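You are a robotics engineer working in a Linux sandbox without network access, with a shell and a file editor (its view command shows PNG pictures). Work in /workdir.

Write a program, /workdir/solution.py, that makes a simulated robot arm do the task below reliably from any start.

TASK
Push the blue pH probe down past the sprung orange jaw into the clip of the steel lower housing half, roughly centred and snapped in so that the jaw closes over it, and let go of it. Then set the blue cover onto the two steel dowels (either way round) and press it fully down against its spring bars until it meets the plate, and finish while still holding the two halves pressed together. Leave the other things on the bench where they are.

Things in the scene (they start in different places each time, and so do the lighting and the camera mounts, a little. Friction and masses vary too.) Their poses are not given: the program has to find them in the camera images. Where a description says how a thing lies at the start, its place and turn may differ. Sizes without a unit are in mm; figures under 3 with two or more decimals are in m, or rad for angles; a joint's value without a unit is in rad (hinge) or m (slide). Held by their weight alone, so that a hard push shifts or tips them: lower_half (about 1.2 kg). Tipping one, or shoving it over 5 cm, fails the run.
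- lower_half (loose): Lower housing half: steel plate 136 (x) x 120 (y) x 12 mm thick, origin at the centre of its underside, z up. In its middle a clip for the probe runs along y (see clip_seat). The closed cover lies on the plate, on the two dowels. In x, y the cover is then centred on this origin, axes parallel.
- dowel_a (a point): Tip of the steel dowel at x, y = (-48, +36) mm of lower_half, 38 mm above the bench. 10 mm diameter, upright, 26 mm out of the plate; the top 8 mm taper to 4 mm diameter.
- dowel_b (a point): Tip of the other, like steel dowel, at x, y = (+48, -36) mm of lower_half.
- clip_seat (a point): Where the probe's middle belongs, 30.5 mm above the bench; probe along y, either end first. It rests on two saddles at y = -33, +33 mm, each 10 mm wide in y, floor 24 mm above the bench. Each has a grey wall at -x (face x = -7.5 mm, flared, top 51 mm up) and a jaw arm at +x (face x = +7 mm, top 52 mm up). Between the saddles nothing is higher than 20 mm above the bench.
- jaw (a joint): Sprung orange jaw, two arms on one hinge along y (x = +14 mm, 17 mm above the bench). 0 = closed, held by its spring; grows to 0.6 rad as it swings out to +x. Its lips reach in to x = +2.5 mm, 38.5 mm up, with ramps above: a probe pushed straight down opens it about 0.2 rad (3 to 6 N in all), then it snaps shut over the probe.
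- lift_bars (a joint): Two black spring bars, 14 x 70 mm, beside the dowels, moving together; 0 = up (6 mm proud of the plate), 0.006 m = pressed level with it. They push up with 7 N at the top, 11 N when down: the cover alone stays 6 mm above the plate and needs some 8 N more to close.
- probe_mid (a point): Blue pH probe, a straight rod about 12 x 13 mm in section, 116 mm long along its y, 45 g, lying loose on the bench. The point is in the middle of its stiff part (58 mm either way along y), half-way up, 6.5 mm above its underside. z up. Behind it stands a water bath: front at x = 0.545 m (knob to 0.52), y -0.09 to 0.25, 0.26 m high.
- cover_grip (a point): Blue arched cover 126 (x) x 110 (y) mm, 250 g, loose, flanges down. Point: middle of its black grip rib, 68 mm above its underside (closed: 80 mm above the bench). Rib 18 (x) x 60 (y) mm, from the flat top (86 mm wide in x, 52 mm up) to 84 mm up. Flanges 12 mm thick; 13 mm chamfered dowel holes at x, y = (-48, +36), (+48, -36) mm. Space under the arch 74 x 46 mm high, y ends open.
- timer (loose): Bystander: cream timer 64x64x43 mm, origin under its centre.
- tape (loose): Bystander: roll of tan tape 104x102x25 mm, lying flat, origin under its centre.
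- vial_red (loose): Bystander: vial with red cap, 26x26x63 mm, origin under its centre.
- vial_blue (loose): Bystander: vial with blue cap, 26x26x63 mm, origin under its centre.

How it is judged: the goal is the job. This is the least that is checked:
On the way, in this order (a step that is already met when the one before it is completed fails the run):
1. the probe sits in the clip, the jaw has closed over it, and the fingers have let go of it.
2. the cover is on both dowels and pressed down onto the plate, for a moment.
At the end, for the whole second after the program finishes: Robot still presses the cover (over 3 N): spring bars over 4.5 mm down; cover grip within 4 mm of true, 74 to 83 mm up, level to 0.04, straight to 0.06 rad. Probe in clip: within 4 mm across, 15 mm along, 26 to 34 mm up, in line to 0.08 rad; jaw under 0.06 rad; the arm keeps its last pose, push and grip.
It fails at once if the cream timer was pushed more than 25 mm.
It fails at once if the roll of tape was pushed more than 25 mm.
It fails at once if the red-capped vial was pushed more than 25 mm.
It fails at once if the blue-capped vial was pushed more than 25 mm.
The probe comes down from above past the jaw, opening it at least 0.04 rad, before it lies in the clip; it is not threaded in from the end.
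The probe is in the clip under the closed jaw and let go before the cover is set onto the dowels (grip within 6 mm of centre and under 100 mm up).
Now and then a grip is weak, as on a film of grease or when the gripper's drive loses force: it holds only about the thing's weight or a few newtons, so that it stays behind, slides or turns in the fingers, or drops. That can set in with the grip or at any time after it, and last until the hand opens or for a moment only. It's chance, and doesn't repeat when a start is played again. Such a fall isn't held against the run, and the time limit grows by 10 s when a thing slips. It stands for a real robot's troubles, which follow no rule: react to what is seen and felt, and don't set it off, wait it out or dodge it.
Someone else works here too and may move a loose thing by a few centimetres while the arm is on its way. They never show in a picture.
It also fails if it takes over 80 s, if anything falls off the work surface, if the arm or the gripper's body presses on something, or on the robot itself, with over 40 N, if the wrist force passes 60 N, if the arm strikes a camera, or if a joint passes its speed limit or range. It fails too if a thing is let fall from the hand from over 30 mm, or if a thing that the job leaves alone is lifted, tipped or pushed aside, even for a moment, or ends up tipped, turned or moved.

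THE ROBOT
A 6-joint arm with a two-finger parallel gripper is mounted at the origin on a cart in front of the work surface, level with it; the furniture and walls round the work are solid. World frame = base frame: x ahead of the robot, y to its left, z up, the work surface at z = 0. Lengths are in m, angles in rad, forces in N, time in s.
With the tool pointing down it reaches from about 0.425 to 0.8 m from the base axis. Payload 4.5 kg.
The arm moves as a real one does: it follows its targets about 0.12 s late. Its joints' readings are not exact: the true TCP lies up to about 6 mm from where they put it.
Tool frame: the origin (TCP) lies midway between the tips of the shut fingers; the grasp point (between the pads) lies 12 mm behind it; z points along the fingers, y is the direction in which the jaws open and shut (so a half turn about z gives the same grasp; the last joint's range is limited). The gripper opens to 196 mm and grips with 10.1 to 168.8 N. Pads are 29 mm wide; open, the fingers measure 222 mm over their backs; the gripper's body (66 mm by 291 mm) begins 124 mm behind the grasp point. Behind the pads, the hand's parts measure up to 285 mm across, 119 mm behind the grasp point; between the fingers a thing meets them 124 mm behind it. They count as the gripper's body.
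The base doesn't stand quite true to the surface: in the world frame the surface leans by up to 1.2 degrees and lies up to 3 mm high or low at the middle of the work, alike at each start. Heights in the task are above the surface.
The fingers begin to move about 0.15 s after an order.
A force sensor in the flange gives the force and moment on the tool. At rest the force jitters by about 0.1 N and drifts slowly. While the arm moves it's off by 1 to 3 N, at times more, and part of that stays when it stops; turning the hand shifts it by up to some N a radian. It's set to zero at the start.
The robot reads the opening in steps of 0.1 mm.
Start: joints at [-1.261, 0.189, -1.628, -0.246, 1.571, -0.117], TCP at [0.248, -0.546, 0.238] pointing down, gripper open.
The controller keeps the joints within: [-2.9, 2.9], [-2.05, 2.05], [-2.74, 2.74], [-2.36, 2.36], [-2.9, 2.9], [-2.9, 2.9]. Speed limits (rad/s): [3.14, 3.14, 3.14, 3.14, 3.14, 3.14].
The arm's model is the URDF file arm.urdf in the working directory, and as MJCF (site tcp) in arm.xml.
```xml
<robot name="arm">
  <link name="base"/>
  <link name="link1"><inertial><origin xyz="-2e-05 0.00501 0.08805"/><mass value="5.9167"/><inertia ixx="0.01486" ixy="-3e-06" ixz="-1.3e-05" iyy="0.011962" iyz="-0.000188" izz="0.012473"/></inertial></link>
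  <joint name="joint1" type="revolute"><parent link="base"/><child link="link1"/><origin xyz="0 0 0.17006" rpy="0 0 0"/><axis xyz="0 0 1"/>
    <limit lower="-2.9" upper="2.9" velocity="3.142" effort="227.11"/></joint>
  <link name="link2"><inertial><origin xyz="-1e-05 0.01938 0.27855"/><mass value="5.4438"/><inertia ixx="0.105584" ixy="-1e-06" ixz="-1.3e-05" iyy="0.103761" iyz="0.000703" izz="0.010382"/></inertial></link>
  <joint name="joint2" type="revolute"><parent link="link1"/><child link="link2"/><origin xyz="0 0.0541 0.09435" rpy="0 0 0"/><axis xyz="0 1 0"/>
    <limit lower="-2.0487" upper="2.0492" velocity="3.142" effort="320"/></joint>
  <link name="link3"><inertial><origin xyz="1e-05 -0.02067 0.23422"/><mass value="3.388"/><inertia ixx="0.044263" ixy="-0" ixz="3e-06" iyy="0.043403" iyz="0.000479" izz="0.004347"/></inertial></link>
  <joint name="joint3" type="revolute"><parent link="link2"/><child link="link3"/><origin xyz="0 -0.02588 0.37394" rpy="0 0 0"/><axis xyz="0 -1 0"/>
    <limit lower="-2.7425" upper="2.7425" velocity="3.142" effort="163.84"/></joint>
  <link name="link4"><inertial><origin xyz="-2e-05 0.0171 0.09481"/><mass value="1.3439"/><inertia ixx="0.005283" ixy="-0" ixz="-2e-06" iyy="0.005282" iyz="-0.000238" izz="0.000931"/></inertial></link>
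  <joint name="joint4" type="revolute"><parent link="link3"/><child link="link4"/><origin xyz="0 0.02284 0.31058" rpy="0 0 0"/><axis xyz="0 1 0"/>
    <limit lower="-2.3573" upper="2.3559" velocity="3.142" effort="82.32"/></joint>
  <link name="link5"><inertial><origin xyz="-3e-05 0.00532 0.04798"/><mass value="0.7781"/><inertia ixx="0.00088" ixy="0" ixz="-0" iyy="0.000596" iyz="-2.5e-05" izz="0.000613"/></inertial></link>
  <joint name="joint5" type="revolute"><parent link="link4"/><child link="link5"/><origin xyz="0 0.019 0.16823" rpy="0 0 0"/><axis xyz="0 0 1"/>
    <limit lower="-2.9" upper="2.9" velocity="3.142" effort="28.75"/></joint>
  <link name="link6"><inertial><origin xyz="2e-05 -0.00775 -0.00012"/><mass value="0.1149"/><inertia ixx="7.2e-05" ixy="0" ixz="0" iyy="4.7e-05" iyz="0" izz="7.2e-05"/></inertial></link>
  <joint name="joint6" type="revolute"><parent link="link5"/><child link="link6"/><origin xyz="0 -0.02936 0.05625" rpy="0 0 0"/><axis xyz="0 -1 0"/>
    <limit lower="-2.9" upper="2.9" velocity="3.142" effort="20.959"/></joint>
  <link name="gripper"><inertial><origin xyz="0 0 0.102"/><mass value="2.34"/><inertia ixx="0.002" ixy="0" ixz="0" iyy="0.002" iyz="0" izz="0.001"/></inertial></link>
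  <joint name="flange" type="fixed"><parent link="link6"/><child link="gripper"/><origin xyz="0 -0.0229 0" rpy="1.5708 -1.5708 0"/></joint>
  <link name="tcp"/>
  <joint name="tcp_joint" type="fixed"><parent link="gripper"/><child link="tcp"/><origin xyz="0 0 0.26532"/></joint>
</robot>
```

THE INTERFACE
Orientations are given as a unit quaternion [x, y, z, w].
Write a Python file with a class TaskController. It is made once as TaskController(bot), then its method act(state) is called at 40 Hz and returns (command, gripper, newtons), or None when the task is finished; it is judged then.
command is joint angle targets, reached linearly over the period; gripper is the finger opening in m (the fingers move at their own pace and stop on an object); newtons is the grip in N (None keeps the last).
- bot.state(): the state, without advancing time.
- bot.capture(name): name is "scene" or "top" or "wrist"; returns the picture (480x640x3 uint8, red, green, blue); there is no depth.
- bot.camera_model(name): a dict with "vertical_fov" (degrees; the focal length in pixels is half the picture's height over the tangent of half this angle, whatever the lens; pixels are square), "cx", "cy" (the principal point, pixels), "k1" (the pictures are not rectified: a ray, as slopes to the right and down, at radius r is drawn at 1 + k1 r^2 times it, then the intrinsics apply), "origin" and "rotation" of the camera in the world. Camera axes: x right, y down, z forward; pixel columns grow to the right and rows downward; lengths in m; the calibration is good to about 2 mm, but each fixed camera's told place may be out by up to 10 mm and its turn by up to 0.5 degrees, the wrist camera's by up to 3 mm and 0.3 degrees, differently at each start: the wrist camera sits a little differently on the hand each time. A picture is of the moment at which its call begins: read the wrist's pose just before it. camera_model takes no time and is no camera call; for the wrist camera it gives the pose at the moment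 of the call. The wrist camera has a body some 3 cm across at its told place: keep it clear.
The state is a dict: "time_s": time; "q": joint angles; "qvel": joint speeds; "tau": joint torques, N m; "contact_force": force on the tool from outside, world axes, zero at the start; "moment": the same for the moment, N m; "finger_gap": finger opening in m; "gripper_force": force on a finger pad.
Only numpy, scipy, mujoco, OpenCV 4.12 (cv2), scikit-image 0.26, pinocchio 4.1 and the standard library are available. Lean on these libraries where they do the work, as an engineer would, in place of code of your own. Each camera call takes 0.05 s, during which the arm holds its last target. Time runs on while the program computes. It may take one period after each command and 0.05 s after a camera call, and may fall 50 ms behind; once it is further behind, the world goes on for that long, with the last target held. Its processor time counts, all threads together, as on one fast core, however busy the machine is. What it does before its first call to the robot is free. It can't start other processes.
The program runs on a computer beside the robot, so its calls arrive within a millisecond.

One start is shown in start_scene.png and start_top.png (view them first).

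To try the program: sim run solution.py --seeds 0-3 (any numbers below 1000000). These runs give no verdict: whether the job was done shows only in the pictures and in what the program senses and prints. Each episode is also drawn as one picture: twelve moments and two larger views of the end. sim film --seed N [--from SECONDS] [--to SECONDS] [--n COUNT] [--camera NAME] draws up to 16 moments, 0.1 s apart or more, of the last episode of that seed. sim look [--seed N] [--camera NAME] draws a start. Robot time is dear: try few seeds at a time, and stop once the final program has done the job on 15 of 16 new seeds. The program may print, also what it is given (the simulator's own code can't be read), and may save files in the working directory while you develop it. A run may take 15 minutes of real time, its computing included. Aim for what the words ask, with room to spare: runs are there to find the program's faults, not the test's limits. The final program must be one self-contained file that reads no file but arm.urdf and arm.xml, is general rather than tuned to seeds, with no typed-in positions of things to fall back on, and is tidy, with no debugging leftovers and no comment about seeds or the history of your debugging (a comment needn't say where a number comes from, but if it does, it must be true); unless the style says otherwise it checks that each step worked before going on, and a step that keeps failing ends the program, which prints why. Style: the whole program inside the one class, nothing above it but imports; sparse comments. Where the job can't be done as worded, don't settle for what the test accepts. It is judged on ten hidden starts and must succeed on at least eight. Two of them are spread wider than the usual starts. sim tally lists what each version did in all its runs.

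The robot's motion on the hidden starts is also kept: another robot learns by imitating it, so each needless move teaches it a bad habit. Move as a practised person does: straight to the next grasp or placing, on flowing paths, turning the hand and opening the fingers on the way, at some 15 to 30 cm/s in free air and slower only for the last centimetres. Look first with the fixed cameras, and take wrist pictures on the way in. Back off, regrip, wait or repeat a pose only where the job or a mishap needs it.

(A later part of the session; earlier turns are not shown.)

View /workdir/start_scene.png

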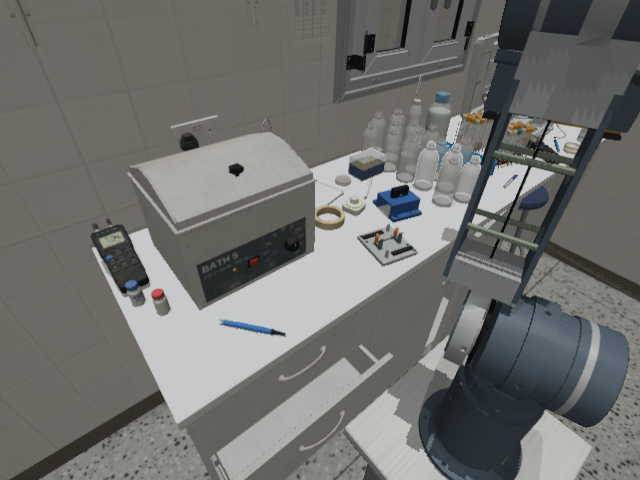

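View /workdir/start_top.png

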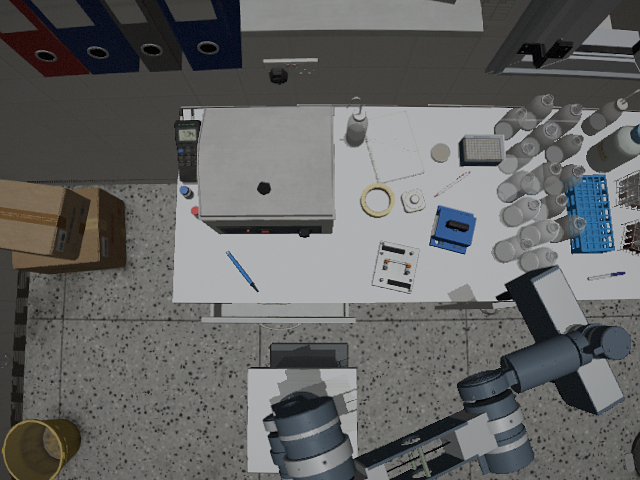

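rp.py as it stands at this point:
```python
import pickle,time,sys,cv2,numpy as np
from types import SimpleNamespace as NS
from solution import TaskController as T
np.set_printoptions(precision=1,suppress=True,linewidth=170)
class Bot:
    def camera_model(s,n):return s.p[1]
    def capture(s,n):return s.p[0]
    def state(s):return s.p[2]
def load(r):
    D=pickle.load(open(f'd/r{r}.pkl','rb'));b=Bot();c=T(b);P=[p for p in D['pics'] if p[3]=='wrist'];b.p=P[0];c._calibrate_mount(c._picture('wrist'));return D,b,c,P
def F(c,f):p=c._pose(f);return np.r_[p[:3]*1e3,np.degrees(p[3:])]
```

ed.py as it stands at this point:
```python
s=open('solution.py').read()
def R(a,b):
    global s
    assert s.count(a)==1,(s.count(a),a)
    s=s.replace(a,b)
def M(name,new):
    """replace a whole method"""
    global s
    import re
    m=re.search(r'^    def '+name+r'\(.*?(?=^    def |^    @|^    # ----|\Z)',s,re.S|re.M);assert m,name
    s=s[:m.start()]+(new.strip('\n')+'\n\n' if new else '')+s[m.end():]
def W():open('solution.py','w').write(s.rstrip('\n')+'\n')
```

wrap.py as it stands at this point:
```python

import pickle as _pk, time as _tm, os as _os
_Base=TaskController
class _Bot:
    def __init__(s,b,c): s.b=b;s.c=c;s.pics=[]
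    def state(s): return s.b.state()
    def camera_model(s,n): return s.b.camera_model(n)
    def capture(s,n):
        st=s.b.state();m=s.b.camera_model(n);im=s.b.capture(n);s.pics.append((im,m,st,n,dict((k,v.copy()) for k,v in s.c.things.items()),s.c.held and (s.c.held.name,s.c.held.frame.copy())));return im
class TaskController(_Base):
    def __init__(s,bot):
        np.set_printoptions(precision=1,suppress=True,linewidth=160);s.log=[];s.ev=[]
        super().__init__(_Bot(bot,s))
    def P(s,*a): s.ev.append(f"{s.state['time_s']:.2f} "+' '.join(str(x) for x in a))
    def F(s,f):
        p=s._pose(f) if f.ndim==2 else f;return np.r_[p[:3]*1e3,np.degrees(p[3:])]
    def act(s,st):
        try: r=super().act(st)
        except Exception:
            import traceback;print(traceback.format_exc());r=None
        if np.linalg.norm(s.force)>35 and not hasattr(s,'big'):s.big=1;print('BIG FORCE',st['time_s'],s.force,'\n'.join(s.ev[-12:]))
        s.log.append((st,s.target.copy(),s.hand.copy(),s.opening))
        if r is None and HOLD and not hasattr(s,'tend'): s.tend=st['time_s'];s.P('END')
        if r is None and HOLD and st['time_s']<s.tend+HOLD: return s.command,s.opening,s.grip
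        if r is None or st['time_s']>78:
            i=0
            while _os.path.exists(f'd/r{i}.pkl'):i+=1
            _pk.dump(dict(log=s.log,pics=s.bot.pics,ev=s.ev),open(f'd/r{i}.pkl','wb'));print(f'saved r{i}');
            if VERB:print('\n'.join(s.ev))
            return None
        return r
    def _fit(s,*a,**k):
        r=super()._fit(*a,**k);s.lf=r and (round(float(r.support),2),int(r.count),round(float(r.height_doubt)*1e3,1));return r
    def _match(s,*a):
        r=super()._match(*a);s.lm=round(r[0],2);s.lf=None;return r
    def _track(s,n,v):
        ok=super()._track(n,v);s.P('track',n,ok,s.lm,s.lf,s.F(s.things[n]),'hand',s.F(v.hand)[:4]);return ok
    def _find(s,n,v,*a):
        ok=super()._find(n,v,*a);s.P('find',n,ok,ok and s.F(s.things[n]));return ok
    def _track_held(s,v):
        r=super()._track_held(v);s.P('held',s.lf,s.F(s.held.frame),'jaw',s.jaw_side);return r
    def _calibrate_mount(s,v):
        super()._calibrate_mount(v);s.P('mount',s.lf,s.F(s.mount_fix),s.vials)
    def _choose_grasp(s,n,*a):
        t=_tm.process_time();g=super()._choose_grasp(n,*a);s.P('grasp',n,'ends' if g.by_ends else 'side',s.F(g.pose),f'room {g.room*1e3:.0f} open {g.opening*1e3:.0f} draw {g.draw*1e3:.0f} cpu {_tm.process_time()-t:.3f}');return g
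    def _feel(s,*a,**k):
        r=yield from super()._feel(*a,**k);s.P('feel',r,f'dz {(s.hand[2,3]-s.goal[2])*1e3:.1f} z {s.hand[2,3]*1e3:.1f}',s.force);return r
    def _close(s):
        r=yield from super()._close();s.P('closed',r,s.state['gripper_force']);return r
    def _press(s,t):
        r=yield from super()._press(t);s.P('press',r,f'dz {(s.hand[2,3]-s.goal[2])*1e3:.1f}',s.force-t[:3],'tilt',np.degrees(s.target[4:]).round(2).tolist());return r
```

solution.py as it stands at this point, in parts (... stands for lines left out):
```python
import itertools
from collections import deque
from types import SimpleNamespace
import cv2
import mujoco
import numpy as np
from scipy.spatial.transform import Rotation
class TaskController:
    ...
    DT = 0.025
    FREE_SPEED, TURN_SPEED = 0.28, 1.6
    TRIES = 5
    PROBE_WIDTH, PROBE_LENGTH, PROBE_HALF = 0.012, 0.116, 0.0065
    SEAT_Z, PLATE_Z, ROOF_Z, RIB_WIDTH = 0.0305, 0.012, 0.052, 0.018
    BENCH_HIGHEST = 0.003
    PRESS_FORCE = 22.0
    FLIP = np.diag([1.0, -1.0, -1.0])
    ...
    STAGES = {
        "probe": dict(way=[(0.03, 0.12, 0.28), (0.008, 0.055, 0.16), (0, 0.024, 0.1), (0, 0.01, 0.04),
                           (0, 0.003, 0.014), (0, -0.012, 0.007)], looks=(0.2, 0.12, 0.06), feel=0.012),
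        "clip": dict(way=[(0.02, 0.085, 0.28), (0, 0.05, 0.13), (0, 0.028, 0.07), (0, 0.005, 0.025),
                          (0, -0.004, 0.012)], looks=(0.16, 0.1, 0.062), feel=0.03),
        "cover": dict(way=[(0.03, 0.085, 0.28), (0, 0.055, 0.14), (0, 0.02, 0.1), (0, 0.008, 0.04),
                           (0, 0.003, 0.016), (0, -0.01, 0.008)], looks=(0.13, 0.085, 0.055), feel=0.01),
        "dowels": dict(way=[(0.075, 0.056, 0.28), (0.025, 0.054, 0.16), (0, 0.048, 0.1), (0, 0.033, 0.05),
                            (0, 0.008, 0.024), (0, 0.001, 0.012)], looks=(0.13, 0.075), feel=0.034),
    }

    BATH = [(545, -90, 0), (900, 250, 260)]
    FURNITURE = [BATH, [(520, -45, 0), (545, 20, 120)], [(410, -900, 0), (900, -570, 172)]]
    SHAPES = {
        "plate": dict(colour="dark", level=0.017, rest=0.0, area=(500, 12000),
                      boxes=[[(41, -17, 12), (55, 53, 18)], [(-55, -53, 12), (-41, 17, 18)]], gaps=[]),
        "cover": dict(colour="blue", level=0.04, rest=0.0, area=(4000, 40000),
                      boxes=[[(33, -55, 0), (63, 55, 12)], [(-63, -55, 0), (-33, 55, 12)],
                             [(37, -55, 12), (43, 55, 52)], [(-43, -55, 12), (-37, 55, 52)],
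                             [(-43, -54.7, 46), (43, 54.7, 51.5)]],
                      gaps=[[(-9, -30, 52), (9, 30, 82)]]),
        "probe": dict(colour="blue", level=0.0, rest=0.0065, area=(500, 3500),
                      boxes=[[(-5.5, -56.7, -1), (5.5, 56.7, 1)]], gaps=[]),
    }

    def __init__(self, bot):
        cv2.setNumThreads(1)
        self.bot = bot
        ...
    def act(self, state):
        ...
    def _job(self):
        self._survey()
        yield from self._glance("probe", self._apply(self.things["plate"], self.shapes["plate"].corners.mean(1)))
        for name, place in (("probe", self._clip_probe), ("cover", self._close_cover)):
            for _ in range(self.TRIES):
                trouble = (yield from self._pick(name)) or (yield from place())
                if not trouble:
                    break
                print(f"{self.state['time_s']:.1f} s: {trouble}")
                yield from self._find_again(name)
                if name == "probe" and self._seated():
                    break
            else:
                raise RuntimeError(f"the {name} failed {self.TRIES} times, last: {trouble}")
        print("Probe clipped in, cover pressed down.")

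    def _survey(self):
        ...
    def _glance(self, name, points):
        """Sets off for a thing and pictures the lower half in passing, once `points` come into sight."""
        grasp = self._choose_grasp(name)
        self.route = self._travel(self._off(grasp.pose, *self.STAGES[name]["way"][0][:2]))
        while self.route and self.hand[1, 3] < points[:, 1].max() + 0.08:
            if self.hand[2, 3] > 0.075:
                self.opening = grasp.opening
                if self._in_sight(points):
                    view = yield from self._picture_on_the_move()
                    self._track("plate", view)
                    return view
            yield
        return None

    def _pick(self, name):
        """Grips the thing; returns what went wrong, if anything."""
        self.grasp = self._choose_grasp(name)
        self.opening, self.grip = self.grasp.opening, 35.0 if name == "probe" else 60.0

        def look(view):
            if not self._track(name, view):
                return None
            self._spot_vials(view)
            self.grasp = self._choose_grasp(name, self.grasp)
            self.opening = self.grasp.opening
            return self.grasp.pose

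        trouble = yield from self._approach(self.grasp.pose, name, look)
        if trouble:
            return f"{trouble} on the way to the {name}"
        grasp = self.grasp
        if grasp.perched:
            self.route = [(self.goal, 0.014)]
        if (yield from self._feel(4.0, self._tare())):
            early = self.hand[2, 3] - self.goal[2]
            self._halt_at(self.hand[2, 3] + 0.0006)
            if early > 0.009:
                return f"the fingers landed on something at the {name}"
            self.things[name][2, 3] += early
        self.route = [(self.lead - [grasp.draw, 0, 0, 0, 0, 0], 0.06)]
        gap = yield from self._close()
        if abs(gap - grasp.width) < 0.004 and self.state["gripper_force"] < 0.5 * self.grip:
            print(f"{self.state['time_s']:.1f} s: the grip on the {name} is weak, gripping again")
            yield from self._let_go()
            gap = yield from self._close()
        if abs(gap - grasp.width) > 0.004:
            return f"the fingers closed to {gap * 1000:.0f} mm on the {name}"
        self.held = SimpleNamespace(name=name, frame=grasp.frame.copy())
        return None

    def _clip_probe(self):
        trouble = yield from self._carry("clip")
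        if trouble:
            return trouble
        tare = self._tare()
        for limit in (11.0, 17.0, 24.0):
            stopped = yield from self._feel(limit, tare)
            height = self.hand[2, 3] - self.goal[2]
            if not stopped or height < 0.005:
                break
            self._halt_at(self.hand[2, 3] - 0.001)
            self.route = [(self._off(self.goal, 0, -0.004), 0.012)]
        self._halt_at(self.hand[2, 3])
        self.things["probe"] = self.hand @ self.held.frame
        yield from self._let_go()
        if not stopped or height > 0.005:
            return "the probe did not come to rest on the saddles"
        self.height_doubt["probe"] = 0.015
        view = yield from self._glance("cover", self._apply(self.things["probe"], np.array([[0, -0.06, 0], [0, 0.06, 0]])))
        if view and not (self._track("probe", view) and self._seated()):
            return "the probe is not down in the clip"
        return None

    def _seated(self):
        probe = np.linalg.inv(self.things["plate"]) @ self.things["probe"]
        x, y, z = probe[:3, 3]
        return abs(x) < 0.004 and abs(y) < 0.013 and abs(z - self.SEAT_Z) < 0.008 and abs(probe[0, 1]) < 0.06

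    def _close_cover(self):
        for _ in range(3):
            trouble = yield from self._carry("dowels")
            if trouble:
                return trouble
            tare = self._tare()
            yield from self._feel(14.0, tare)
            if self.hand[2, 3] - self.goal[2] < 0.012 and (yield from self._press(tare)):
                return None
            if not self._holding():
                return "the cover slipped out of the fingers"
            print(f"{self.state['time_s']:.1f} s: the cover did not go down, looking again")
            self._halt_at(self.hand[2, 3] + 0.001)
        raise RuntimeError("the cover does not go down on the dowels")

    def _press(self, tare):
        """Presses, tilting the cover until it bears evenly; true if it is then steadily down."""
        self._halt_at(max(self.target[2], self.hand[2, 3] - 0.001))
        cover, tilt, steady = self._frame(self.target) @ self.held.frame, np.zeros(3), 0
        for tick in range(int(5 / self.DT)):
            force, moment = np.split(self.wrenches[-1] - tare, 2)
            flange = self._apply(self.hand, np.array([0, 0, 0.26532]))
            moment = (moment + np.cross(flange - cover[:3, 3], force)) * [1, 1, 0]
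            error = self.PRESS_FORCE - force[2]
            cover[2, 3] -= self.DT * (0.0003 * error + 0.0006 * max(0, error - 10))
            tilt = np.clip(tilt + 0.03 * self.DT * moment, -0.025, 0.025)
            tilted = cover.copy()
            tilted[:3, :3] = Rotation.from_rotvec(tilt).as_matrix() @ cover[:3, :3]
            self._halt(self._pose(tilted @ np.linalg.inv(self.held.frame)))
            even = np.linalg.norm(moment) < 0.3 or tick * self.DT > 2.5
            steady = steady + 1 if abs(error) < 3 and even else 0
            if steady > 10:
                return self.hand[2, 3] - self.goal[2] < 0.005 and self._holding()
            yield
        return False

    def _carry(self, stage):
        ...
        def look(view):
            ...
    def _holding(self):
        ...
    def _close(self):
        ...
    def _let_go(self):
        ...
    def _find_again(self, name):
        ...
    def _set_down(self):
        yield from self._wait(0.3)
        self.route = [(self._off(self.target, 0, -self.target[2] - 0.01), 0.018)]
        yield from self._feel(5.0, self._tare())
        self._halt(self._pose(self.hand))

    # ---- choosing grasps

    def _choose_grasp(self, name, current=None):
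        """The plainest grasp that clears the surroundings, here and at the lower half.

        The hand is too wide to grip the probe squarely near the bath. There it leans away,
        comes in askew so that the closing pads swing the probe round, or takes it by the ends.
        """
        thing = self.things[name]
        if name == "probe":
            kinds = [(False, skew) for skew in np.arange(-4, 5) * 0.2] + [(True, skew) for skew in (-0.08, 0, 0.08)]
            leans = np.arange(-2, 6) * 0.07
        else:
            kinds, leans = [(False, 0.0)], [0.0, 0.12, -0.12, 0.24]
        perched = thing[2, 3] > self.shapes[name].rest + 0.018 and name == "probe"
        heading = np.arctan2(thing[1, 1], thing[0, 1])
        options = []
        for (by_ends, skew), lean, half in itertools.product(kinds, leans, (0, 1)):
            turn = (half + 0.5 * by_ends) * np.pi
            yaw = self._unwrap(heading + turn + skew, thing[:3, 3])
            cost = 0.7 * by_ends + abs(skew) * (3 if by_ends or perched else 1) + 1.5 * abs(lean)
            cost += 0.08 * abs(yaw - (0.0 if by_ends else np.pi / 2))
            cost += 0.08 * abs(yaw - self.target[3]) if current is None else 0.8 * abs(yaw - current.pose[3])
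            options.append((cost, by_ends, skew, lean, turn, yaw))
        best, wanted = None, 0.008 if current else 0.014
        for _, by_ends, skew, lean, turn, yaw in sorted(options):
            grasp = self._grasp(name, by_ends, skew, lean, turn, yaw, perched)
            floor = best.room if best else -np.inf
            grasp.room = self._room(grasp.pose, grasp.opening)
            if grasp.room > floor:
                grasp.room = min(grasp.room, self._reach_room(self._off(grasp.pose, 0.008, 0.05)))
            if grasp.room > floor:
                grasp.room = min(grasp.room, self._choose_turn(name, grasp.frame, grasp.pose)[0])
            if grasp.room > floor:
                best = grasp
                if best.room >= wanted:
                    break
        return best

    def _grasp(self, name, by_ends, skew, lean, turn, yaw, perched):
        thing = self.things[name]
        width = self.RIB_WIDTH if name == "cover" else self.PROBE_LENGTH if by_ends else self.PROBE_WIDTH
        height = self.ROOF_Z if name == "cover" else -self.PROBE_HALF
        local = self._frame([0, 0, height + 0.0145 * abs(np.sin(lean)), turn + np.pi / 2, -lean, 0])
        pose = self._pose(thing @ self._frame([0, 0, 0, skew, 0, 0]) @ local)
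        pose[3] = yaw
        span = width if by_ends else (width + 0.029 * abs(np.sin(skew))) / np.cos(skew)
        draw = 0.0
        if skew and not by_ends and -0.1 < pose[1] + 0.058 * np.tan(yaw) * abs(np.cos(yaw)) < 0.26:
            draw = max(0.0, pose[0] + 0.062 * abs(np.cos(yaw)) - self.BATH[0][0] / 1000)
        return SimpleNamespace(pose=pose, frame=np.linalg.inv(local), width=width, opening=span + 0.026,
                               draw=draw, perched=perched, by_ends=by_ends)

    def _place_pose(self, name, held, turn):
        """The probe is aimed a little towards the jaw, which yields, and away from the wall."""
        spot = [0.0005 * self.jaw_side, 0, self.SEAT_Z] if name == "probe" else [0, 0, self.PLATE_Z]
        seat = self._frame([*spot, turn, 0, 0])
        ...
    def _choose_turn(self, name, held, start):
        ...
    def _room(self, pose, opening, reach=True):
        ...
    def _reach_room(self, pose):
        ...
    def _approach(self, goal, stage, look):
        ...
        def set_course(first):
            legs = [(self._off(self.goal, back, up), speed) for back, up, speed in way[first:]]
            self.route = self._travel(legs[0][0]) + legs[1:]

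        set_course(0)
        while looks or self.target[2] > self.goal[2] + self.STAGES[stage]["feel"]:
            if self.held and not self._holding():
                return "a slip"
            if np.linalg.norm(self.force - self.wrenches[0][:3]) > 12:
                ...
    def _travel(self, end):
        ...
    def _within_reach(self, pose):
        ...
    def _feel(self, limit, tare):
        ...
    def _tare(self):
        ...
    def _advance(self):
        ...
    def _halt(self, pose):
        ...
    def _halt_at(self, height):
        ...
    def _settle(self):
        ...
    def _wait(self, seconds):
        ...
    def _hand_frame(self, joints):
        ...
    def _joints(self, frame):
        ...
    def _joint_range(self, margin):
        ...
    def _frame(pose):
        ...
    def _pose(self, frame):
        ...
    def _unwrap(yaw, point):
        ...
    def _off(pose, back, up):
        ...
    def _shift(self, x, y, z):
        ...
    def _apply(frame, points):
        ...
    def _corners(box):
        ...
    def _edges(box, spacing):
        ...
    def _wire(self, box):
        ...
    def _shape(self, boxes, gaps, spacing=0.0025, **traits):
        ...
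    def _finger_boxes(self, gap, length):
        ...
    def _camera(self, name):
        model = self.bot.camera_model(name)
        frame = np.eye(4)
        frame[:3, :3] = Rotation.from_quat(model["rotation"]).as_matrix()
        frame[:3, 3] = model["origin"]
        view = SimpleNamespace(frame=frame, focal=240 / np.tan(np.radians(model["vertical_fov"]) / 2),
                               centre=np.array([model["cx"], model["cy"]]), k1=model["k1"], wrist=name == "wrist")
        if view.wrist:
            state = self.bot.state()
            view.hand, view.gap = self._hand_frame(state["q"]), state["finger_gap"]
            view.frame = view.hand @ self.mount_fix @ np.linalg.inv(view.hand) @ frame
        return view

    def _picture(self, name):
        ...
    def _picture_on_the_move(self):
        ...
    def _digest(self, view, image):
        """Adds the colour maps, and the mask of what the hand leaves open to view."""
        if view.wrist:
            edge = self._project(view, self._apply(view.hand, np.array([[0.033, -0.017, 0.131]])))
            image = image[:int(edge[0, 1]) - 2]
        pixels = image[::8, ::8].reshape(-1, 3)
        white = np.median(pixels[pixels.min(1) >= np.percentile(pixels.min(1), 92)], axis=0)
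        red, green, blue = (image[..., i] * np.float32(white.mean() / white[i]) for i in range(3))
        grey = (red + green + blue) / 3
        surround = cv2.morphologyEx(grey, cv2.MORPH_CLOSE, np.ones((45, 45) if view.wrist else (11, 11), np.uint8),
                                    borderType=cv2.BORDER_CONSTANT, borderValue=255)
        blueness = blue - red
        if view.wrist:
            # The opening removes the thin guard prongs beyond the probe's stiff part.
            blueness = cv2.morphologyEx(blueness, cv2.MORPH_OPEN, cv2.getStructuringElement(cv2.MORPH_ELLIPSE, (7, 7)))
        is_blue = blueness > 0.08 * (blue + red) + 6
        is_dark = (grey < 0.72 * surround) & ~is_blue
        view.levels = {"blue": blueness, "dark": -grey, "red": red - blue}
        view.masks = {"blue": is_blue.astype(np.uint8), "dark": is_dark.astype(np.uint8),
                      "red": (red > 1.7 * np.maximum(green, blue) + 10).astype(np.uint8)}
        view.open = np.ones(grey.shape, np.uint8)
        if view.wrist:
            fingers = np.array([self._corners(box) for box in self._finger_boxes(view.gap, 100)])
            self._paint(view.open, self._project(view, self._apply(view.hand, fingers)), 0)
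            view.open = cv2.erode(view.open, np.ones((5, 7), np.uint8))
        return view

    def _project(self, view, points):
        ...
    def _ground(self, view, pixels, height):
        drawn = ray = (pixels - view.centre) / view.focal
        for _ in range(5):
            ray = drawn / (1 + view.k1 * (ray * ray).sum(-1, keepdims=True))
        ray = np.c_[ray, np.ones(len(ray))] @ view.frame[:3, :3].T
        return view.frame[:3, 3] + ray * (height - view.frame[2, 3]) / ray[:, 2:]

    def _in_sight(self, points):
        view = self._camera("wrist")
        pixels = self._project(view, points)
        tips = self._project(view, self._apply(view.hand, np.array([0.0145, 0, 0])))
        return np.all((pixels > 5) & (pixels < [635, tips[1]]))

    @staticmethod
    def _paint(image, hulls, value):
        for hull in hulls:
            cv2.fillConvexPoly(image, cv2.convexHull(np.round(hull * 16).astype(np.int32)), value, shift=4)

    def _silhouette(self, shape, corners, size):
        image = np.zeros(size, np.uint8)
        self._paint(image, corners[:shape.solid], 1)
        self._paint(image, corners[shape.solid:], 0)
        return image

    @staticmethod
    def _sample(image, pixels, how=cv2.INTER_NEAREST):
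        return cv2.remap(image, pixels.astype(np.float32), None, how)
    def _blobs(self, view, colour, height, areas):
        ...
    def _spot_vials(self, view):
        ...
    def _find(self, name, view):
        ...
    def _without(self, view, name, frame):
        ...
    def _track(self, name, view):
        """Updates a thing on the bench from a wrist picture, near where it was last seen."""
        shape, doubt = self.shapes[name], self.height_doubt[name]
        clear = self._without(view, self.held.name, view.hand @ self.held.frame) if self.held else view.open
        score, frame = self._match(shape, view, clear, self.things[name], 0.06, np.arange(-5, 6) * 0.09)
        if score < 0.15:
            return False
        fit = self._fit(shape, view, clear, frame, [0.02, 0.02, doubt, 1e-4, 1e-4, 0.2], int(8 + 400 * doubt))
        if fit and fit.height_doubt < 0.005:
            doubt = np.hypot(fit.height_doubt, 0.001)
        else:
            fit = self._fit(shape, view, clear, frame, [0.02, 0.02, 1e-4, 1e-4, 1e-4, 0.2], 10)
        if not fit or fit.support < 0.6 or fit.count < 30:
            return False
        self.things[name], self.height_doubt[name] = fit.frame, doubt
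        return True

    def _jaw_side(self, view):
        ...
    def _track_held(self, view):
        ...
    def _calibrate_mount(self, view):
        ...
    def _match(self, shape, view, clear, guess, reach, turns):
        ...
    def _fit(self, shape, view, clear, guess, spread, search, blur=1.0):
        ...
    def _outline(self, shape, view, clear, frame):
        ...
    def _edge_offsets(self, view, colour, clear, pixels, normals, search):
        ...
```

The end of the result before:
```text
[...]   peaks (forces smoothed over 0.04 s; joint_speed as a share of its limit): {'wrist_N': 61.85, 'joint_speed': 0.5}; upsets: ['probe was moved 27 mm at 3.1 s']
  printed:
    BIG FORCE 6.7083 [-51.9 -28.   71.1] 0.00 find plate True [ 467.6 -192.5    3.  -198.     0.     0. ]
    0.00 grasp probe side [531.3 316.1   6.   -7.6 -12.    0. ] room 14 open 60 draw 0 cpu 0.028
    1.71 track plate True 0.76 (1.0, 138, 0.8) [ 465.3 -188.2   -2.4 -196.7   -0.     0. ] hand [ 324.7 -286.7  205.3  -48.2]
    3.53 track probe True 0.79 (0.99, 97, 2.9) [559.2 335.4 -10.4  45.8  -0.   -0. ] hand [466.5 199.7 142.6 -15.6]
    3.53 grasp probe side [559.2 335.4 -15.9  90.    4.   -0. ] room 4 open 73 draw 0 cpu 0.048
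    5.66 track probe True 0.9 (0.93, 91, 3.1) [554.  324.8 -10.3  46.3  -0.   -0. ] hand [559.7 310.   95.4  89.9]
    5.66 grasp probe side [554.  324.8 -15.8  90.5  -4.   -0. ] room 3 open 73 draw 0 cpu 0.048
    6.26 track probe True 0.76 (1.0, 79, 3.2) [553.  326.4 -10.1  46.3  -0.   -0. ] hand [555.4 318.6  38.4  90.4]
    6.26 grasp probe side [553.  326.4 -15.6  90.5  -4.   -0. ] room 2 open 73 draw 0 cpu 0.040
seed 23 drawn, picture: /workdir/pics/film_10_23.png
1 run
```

```bash
cd /workdir; python - <<'E'
w=open('wrap.py').read()
w=w.replace("s.big=1;print(","s.big=1;_pk.dump(dict(log=s.log,pics=s.bot.pics,ev=s.ev),open('d/rbig.pkl','wb'));print(")
open('wrap.py','w').write(w)
E
sim film --seed 25 --from 9.9 --to 11 --n 8 --camera wrist; sim film --seed 23 --from 3.4 --to 6.7 --n 8 --camera wrist; python -c "
import cv2,numpy as np
a,b=[cv2.imread(f'pics/{n}.png') for n in('part_1_25','part_2_23')];cv2.imwrite('m.png',np.vstack([a,b]))"
```

View /workdir/m.png

```text
picture: /workdir/pics/part_1_25.png
picture: /workdir/pics/part_2_23.png
```

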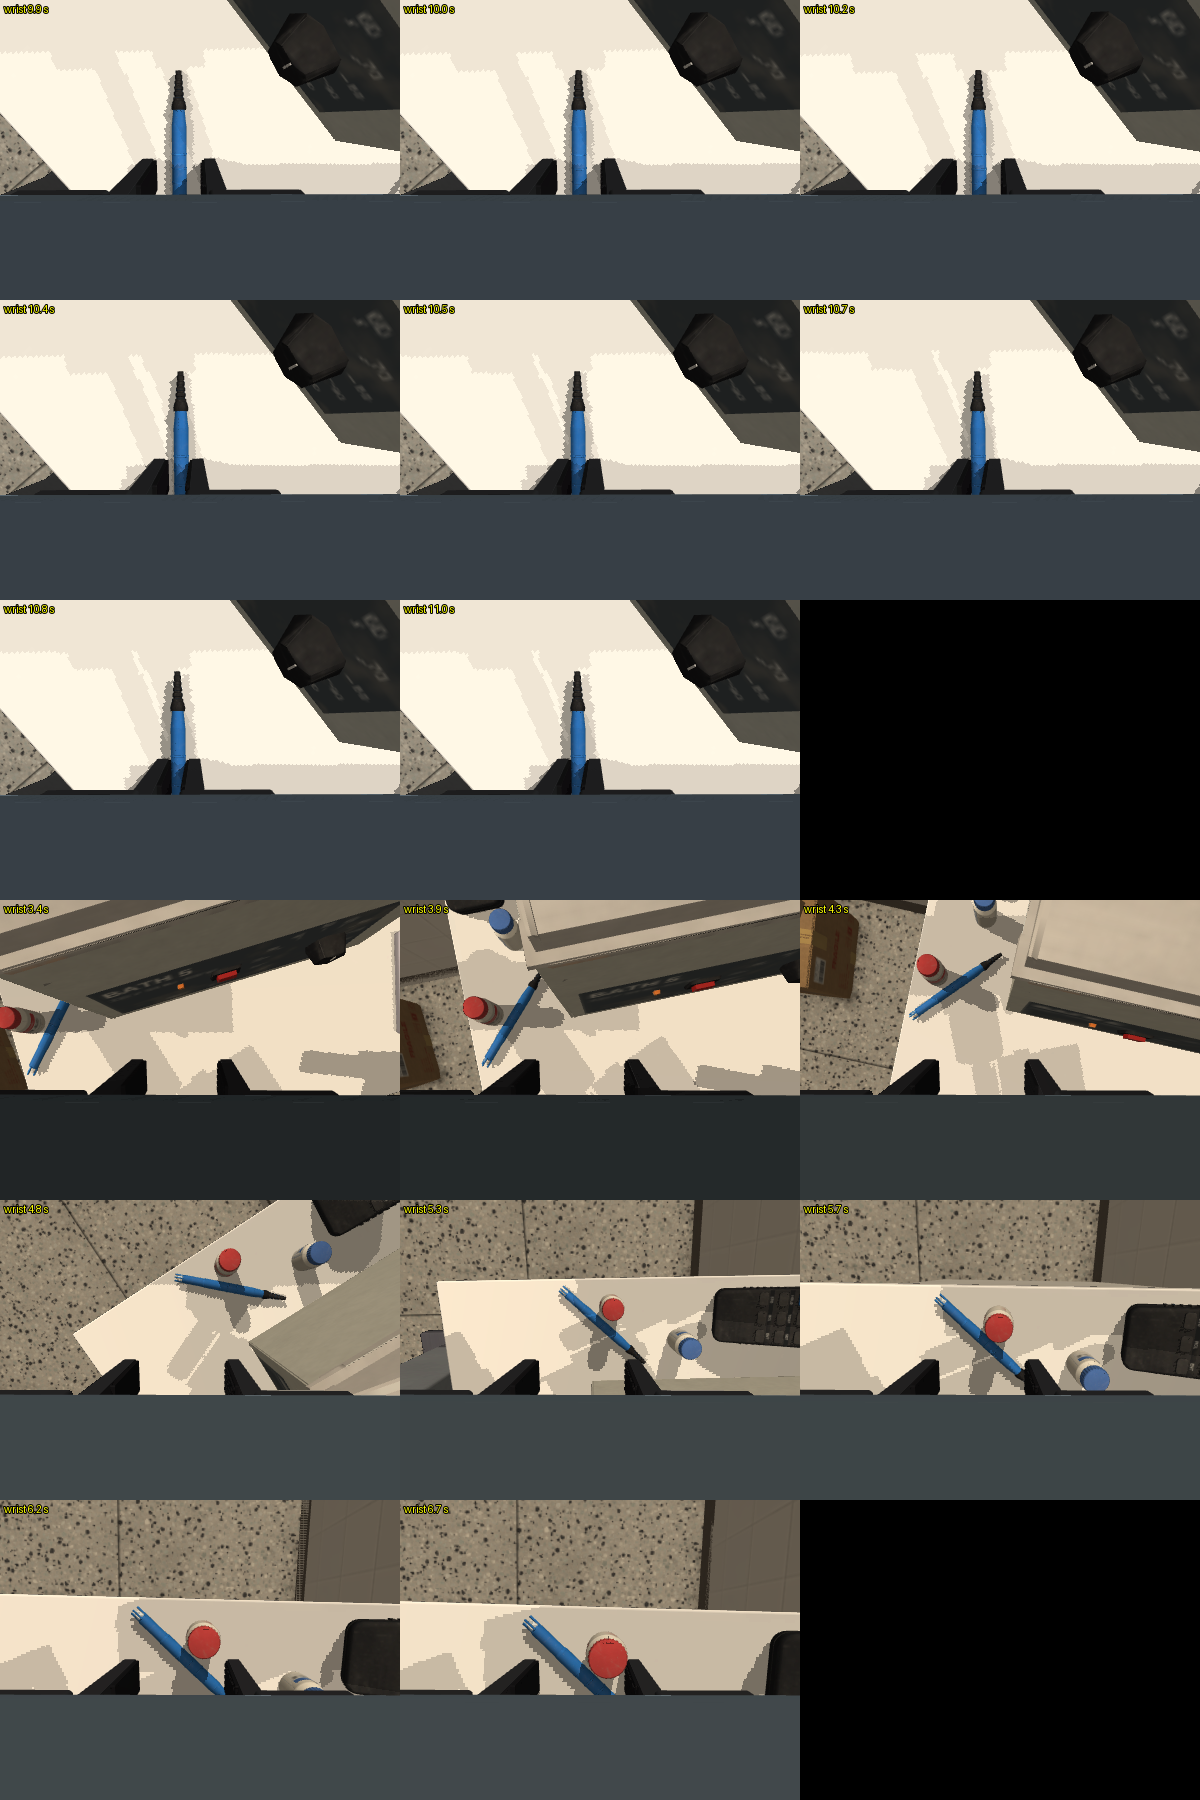

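```bash
cd /workdir; python - <<'E'
import pickle,cv2,numpy as np
D=pickle.load(open('d/r2.pkl','rb'));P=[p for p in D['pics'] if p[3]=='wrist'];print([round(p[2]['time_s'],2) for p in P])
g=lambda t:min(P,key=lambda p:abs(p[2]['time_s']-t))[0][:300]
cv2.imwrite('m.png',np.vstack([np.hstack([g(0),g(1.4)]),np.hstack([g(15.6),g(16.2)])])[...,::-1])
E
```

View /workdir/m.png

```text
[0.05, 1.41, 2.78, 3.38, 3.83, 6.86, 6.93, 7.78, 8.18, 11.51, 11.81, 12.28, 14.88, 14.98, 15.61, 16.18, 18.56, 19.01]
```

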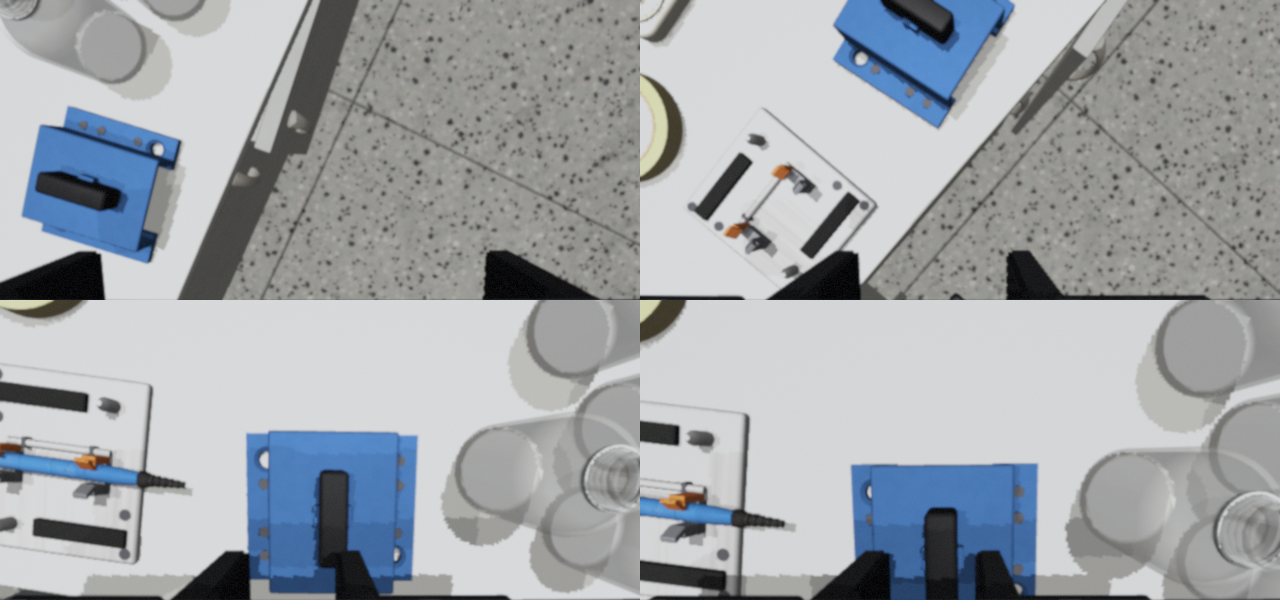

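```bash
cd /workdir; python - <<'E'
from rp import *
D,b,c,P=load(2)
for t,base,neck in[(15.6,(498,170),(622,181)),(16.2,(486,197),(620,234)),(0,(110,45),(14,0))]:
    b.p=min(P,key=lambda p:abs(p[2]['time_s']-t));v=c._picture('wrist');B=c._ground(v,np.array([base],float),0)[0]
    print(B*1e3,min((np.linalg.norm(c._ground(v,np.array([neck],float),z)[0,:2]-B[:2]).round(4),z.round(3)) for z in np.arange(.1,.22,.001)))
E
python - <<'E'
from ed import *
import ed,re
R("(900, -570, 172)","(900, -585, 168)")
M('_pick','''
    def _pick(self, name):
        """Grips the thing; returns what went wrong, if anything."""
        self.grasp = self._choose_grasp(name)
        self.opening, self.grip = self.grasp.opening, 35.0 if name == "probe" else 60.0

        def look(view):
            if not self._track(name, view):
                return None
            self._spot_vials(view)
            self.grasp = self._choose_grasp(name, self.grasp)
            self.opening = self.grasp.opening
            return self.grasp.pose

        trouble = yield from self._approach(self.grasp.pose, name, look)
        if trouble:
            return f"{trouble} on the way to the {name}"
        grasp, tare = self.grasp, self._tare()
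        if grasp.perched:
            self.route = [(self.goal, 0.014)]
        if (yield from self._feel(4.0, tare)):
            early = self.hand[2, 3] - self.goal[2]
            self._halt_at(self.hand[2, 3] + (0.0014 if name == "probe" else 0.0008))
            if early > 0.009:
                return f"the fingers landed on something at the {name}"
            # Fingertips that still rub would jam as they close.
            for _ in range(16):
                yield
                if self.force[2] - tare[2] < 3.0:
                    break
        self.route = [(self.lead - [grasp.draw, 0, 0, 0, 0, 0], 0.06)]
        gap = yield from self._close()
        if abs(gap - grasp.width) < 0.004 and self.state["gripper_force"] < 0.5 * self.grip:
            self._report(f"the grip on the {name} is weak, gripping again")
            yield from self._let_go()
            gap = yield from self._close()
        if abs(gap - grasp.width) > 0.004:
            return f"the fingers closed to {gap * 1000:.0f} mm on the {name}"
        self.held = SimpleNamespace(name=name, frame=self._shift(0, 0, -0.0007) @ grasp.frame)
        return None

    def _report(self, text):
        print(f"{self.state['time_s']:.1f} s: {text}")
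''')
R('''print(f"{self.state['time_s']:.1f} s: {trouble}")''','self._report(trouble)')
R('''print(f"{self.state['time_s']:.1f} s: the cover did not go down, looking again")''','self._report("the cover did not go down, looking again")')
R('''    def _clip_probe(self):
''','''    def _clip_probe(self):
        if self.grasp.along:
            yield from self._lay_in_the_open()
            return "the probe was hemmed in and had to be moved into the open first"
''')
R("if not stopped or height > 0.005:","if not stopped or not -0.0025 < height < 0.005:")
R('''    def _seated(self):''','''    def _lay_in_the_open(self):
        """Carries the probe to the free strip before the bath, pointing at it."""
        lean = self._pose(self.hand)[4:]
        spots = [np.r_[self.BATH[0][0] / 1000 - 0.115, y, self.target[2], 0, lean] for y in (0.21, 0.15, 0.27)]
        spot = max(spots, key=lambda pose: min(self._room(pose, 0.12), 0.02))
        self.route = self._travel(self._off(spot, 0, 0.1)) + [(self._off(spot, 0, 0.012), 0.12)]
        yield from self._settle()

    def _seated(self):''')
R('''        yield from self._wait(0.3)
        self.route = [(self._off(self.target, 0, -self.target[2] - 0.01), 0.018)]
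        yield from self._feel(5.0, self._tare())
        self._halt(self._pose(self.hand))
''','''        yield from self._wait(0.3)
        self.route = [(self._off(self.target, 0, -self.target[2] - 0.01), 0.012)]
        yield from self._feel(5.0, self._tare())
        self._halt_at(self.hand[2, 3] + 0.001)
        yield from self._wait(0.15)
''')
R("if np.linalg.norm(self.force - self.wrenches[0][:3]) > 12:","if np.linalg.norm(self.force) - np.linalg.norm(self.wrenches[0][:3]) > 10:")
R("-0.025, 0.025)","-0.04, 0.04)")
M('_choose_grasp','''
    def _choose_grasp(self, name, current=None):
        """The plainest grasp that clears the surroundings, here and at the lower half.

        The hand is too wide to grip the probe squarely near the bath. There it leans away,
        comes in askew so that the closing pads swing the probe round, or takes it by the ends.
        As a last resort it grips off centre, only to move the probe into the open.
        """
        thing = self.things[name]
        kinds, leans = [(False, 0.0, 0.0)], [0.0, 0.12, -0.12, 0.24]
        if name == "probe":
            kinds = ([(False, skew, 0.0) for skew in np.arange(-4, 5) * 0.2]
                     + [(True, skew, 0.0) for skew in (-0.08, 0, 0.08)]
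                     + [(False, skew, along) for skew in (-0.3, 0, 0.3) for along in (-0.042, 0.042)])
            leans = np.arange(-1, 6) * 0.07
        perched = thing[2, 3] > self.shapes[name].rest + 0.014 and name == "probe"
        heading = np.arctan2(thing[1, 1], thing[0, 1])
        options = []
        for (by_ends, skew, along), lean, half in itertools.product(kinds, leans, (0, 1)):
            turn = (half + 0.5 * by_ends) * np.pi
            yaw = self._unwrap(heading + turn + skew, thing[:3, 3])
            cost = 0.7 * by_ends + abs(skew) * (3 if by_ends or perched else 1) + 1.5 * abs(lean) + 5 * bool(along)
            cost += 0.08 * abs(yaw - (0.0 if by_ends else np.pi / 2))
            cost += 0.8 * abs(yaw - current.pose[3]) if current else 0.08 * abs(yaw - self.target[3])
            options.append((cost, by_ends, skew, along, lean, turn))
        best, wanted = None, 0.007 if current else 0.014
        for _, *option in sorted(options):
            grasp = self._grasp(name, *option, perched)
            if grasp.along and best.room > 0.004:
                break
            grasp.room = np.inf
            for room in self._grasp_rooms(name, grasp):
                grasp.room = min(grasp.room, room)
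                if best and grasp.room <= best.room:
                    break
            else:
                best = grasp
                if best.room >= wanted:
                    break
        return best

    def _grasp_rooms(self, name, grasp):
        yield self._room(grasp.pose, grasp.opening)
        yield self._reach_room(self._off(grasp.pose, 0.008, 0.05))
        if grasp.skew and self.vials:
            swung = self._apply(self._frame(grasp.pose) @ grasp.frame, np.outer(np.linspace(-0.058, 0.058, 13), [0, 1, 0]))
            yield min(np.linalg.norm(swung[:, :2] - vial, axis=1).min() for vial in self.vials.values()) - 0.025
        if not grasp.along:
            yield self._choose_turn(name, grasp.frame, grasp.pose)[0]
''')
M('_grasp','''
    def _grasp(self, name, by_ends, skew, along, lean, turn, perched):
        width = self.RIB_WIDTH if name == "cover" else self.PROBE_LENGTH if by_ends else self.PROBE_WIDTH
        height = self.ROOF_Z if name == "cover" else -self.PROBE_HALF
        local = self._frame([0, along, height + 0.0145 * abs(np.sin(lean)), turn + np.pi / 2, -lean, 0])
        pose = self._pose(self.things[name] @ local)
        pose[3] = self._unwrap(pose[3] + skew, pose)
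        span, draw = width, 0.0
        if skew and not by_ends:
            span = (width + 0.029 * abs(np.sin(skew))) / np.cos(skew)
            ends = self._apply(self._frame(pose) @ np.linalg.inv(local), np.array([[0, -0.062, 0], [0, 0.062, 0]]))
            x, y, _ = ends[ends[:, 0].argmax()]
            (front, right, _), (_, left, _) = np.array(self.BATH) / 1000
            draw = max(0.0, x - front) if right - 0.01 < y < left + 0.01 else 0.0
        return SimpleNamespace(pose=pose, frame=np.linalg.inv(local), width=width, opening=span + 0.026,
                               draw=draw, by_ends=by_ends, skew=skew, along=along, perched=perched)
''')
R("        if grasp.skew and self.vials:","        if grasp.draw:\n            yield 0.03 - grasp.draw\n        if grasp.skew and self.vials:")
# heights
R('''        if fit and fit.height_doubt < 0.005:
''','''        # A partly hidden thing looks small and so low: its height is then better left as it was.
        if fit and fit.height_doubt < 0.005 and fit.frame[2, 3] > shape.lowest:
''')
R("level=0.017, rest=0.0,","level=0.017, rest=0.0, lowest=-0.01,")
R("level=0.04, rest=0.0,","level=0.04, rest=0.0, lowest=-0.005,")
R("level=0.0, rest=0.0065,","level=0.0, rest=0.0065, lowest=0.016,")
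M('_in_sight','''
    def _in_sight(self, points):
        view = self._camera("wrist")
        return self._sample(cv2.erode(self._open_mask(view), np.ones((9, 9), np.uint8)), self._project(view, points)[None]).all()

    def _open_mask(self, view):
        """The rows of the picture above the gripper's body, with the fingers blanked out."""
        if not view.wrist:
            return np.ones((480, 640), np.uint8)
        edge = self._project(view, self._apply(view.hand, np.array([0.033, -0.017, 0.131])))
        mask = np.ones((int(edge[1]) - 2, 640), np.uint8)
        fingers = np.array([self._corners(box) for box in self._finger_boxes(view.gap, 100)])
        self._paint(mask, self._project(view, self._apply(view.hand, fingers)), 0)
        return cv2.erode(mask, np.ones((5, 7), np.uint8))
''')
R('''        if view.wrist:
            edge = self._project(view, self._apply(view.hand, np.array([[0.033, -0.017, 0.131]])))
            image = image[:int(edge[0, 1]) - 2]
''','''        view.open = self._open_mask(view)
        image = image[:len(view.open)]
''')
R('''        view.open = np.ones(grey.shape, np.uint8)
        if view.wrist:
            fingers = np.array([self._corners(box) for box in self._finger_boxes(view.gap, 100)])
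            self._paint(view.open, self._project(view, self._apply(view.hand, fingers)), 0)
            view.open = cv2.erode(view.open, np.ones((5, 7), np.uint8))
''','')
R('''            if self.hand[2, 3] > 0.075:
                self.opening = grasp.opening
                if self._in_sight(points):
                    view = yield from self._picture_on_the_move()
                    self._track("plate", view)
                    return view
''','''            if self.hand[2, 3] > 0.105:
                self.opening = grasp.opening
            if self.hand[2, 3] > 0.08 and self._in_sight(points):
                view = yield from self._picture_on_the_move()
                self._track("plate", view)
                return view
''')
W()
w=open('wrap.py').read()
w=w.replace("""f'room {g.room*1e3:.0f}""","""f'skew {g.skew:.1f} al {g.along} room {g.room*1e3:.0f}""")
open('wrap.py','w').write(w)
E
cat > t6.py <<'E'
from rp import *
D,b,c,P=load(2);rng=np.random.default_rng(0);c._halt(np.array([.25,-.55,.24,-1.14,0,0]))
from collections import Counter
C=Counter();T=[]
for i in range(400):
    while 1:
        x,y,a=rng.uniform(.38,.56),rng.uniform(-.05,.33),rng.uniform(-1.57,1.57)
        e=np.array([x,y])+np.outer(np.linspace(-.06,.06,9),[np.cos(a),np.sin(a)])
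        if np.hypot(x,y)>.41 and not((e[:,0]>.535)&(e[:,1]<.26)).any() and not((e[:,0]>.51)&(e[:,1]<.02)).any():break
    c.things={'probe':c._frame([x,y,.0095,a-np.pi/2,0,0]),'plate':c._frame([rng.uniform(.42,.5),rng.uniform(-.33,-.17),0,rng.uniform(-.4,.4),0,0])}
    t=time.process_time();g=c._choose_grasp('probe');T.append(time.process_time()-t)
    C[('ends' if g.by_ends else 'along' if g.along else 'skew' if g.skew else 'side')]+=1
    if g.room<.008 or g.along:print(F(c,c.things['probe'])[:2],round(np.degrees(a)),F(c,c.things['plate'])[[0,1,3]],g.by_ends,round(g.skew,2),g.along,np.degrees(g.pose[3:5]),round(g.room*1e3),round(g.draw*1e3))
print(C,np.percentile(T,[50,90,100])*1e3)
E
python t6.py
```

```text
[ 483.2 -614.5    0. ] (np.float64(0.0014), np.float64(0.162))
[ 484.1 -613.8    0. ] (np.float64(0.0016), np.float64(0.162))
[ 487.  -617.3    0. ] (np.float64(0.0002), np.float64(0.147))
[494.7  52.5] -83 [ 421.3 -199.9   18.9] True -0.08 0.0 [  2.8 -20.1] 8 0
[503.9  97.8] -66 [ 477.7 -245.9   -8.7] False 0.8 0.0 [-19.8 -20.1] 5 17
[516.4 144.8] 77 [ 425.3 -195.4  -19.9] True 0.08 0.0 [ -8.2 -16. ] 3 0
[525.5 135.8] 88 [ 434.6 -175.9   13.8] True 0 0.0 [ -2.1 -20.1] 3 0
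[517.5  79.5] 78 [ 455.7 -316.2   -2.9] True 0.08 0.0 [ -7.  -20.1] -2 0
[544.4 265.5] 43 [ 476.9 -328.8   -2.9] True -0.08 0.0 [-51.7 -20.1] 8 0
[517.2 214.1] -74 [ 442.9 -220.7  -11.2] False 0 -0.042 [-74.1 -12. ] 5 0
Counter({'side': 195, 'skew': 126, 'ends': 78, 'along': 1}) [ 4.3 26.4 62.7]
```

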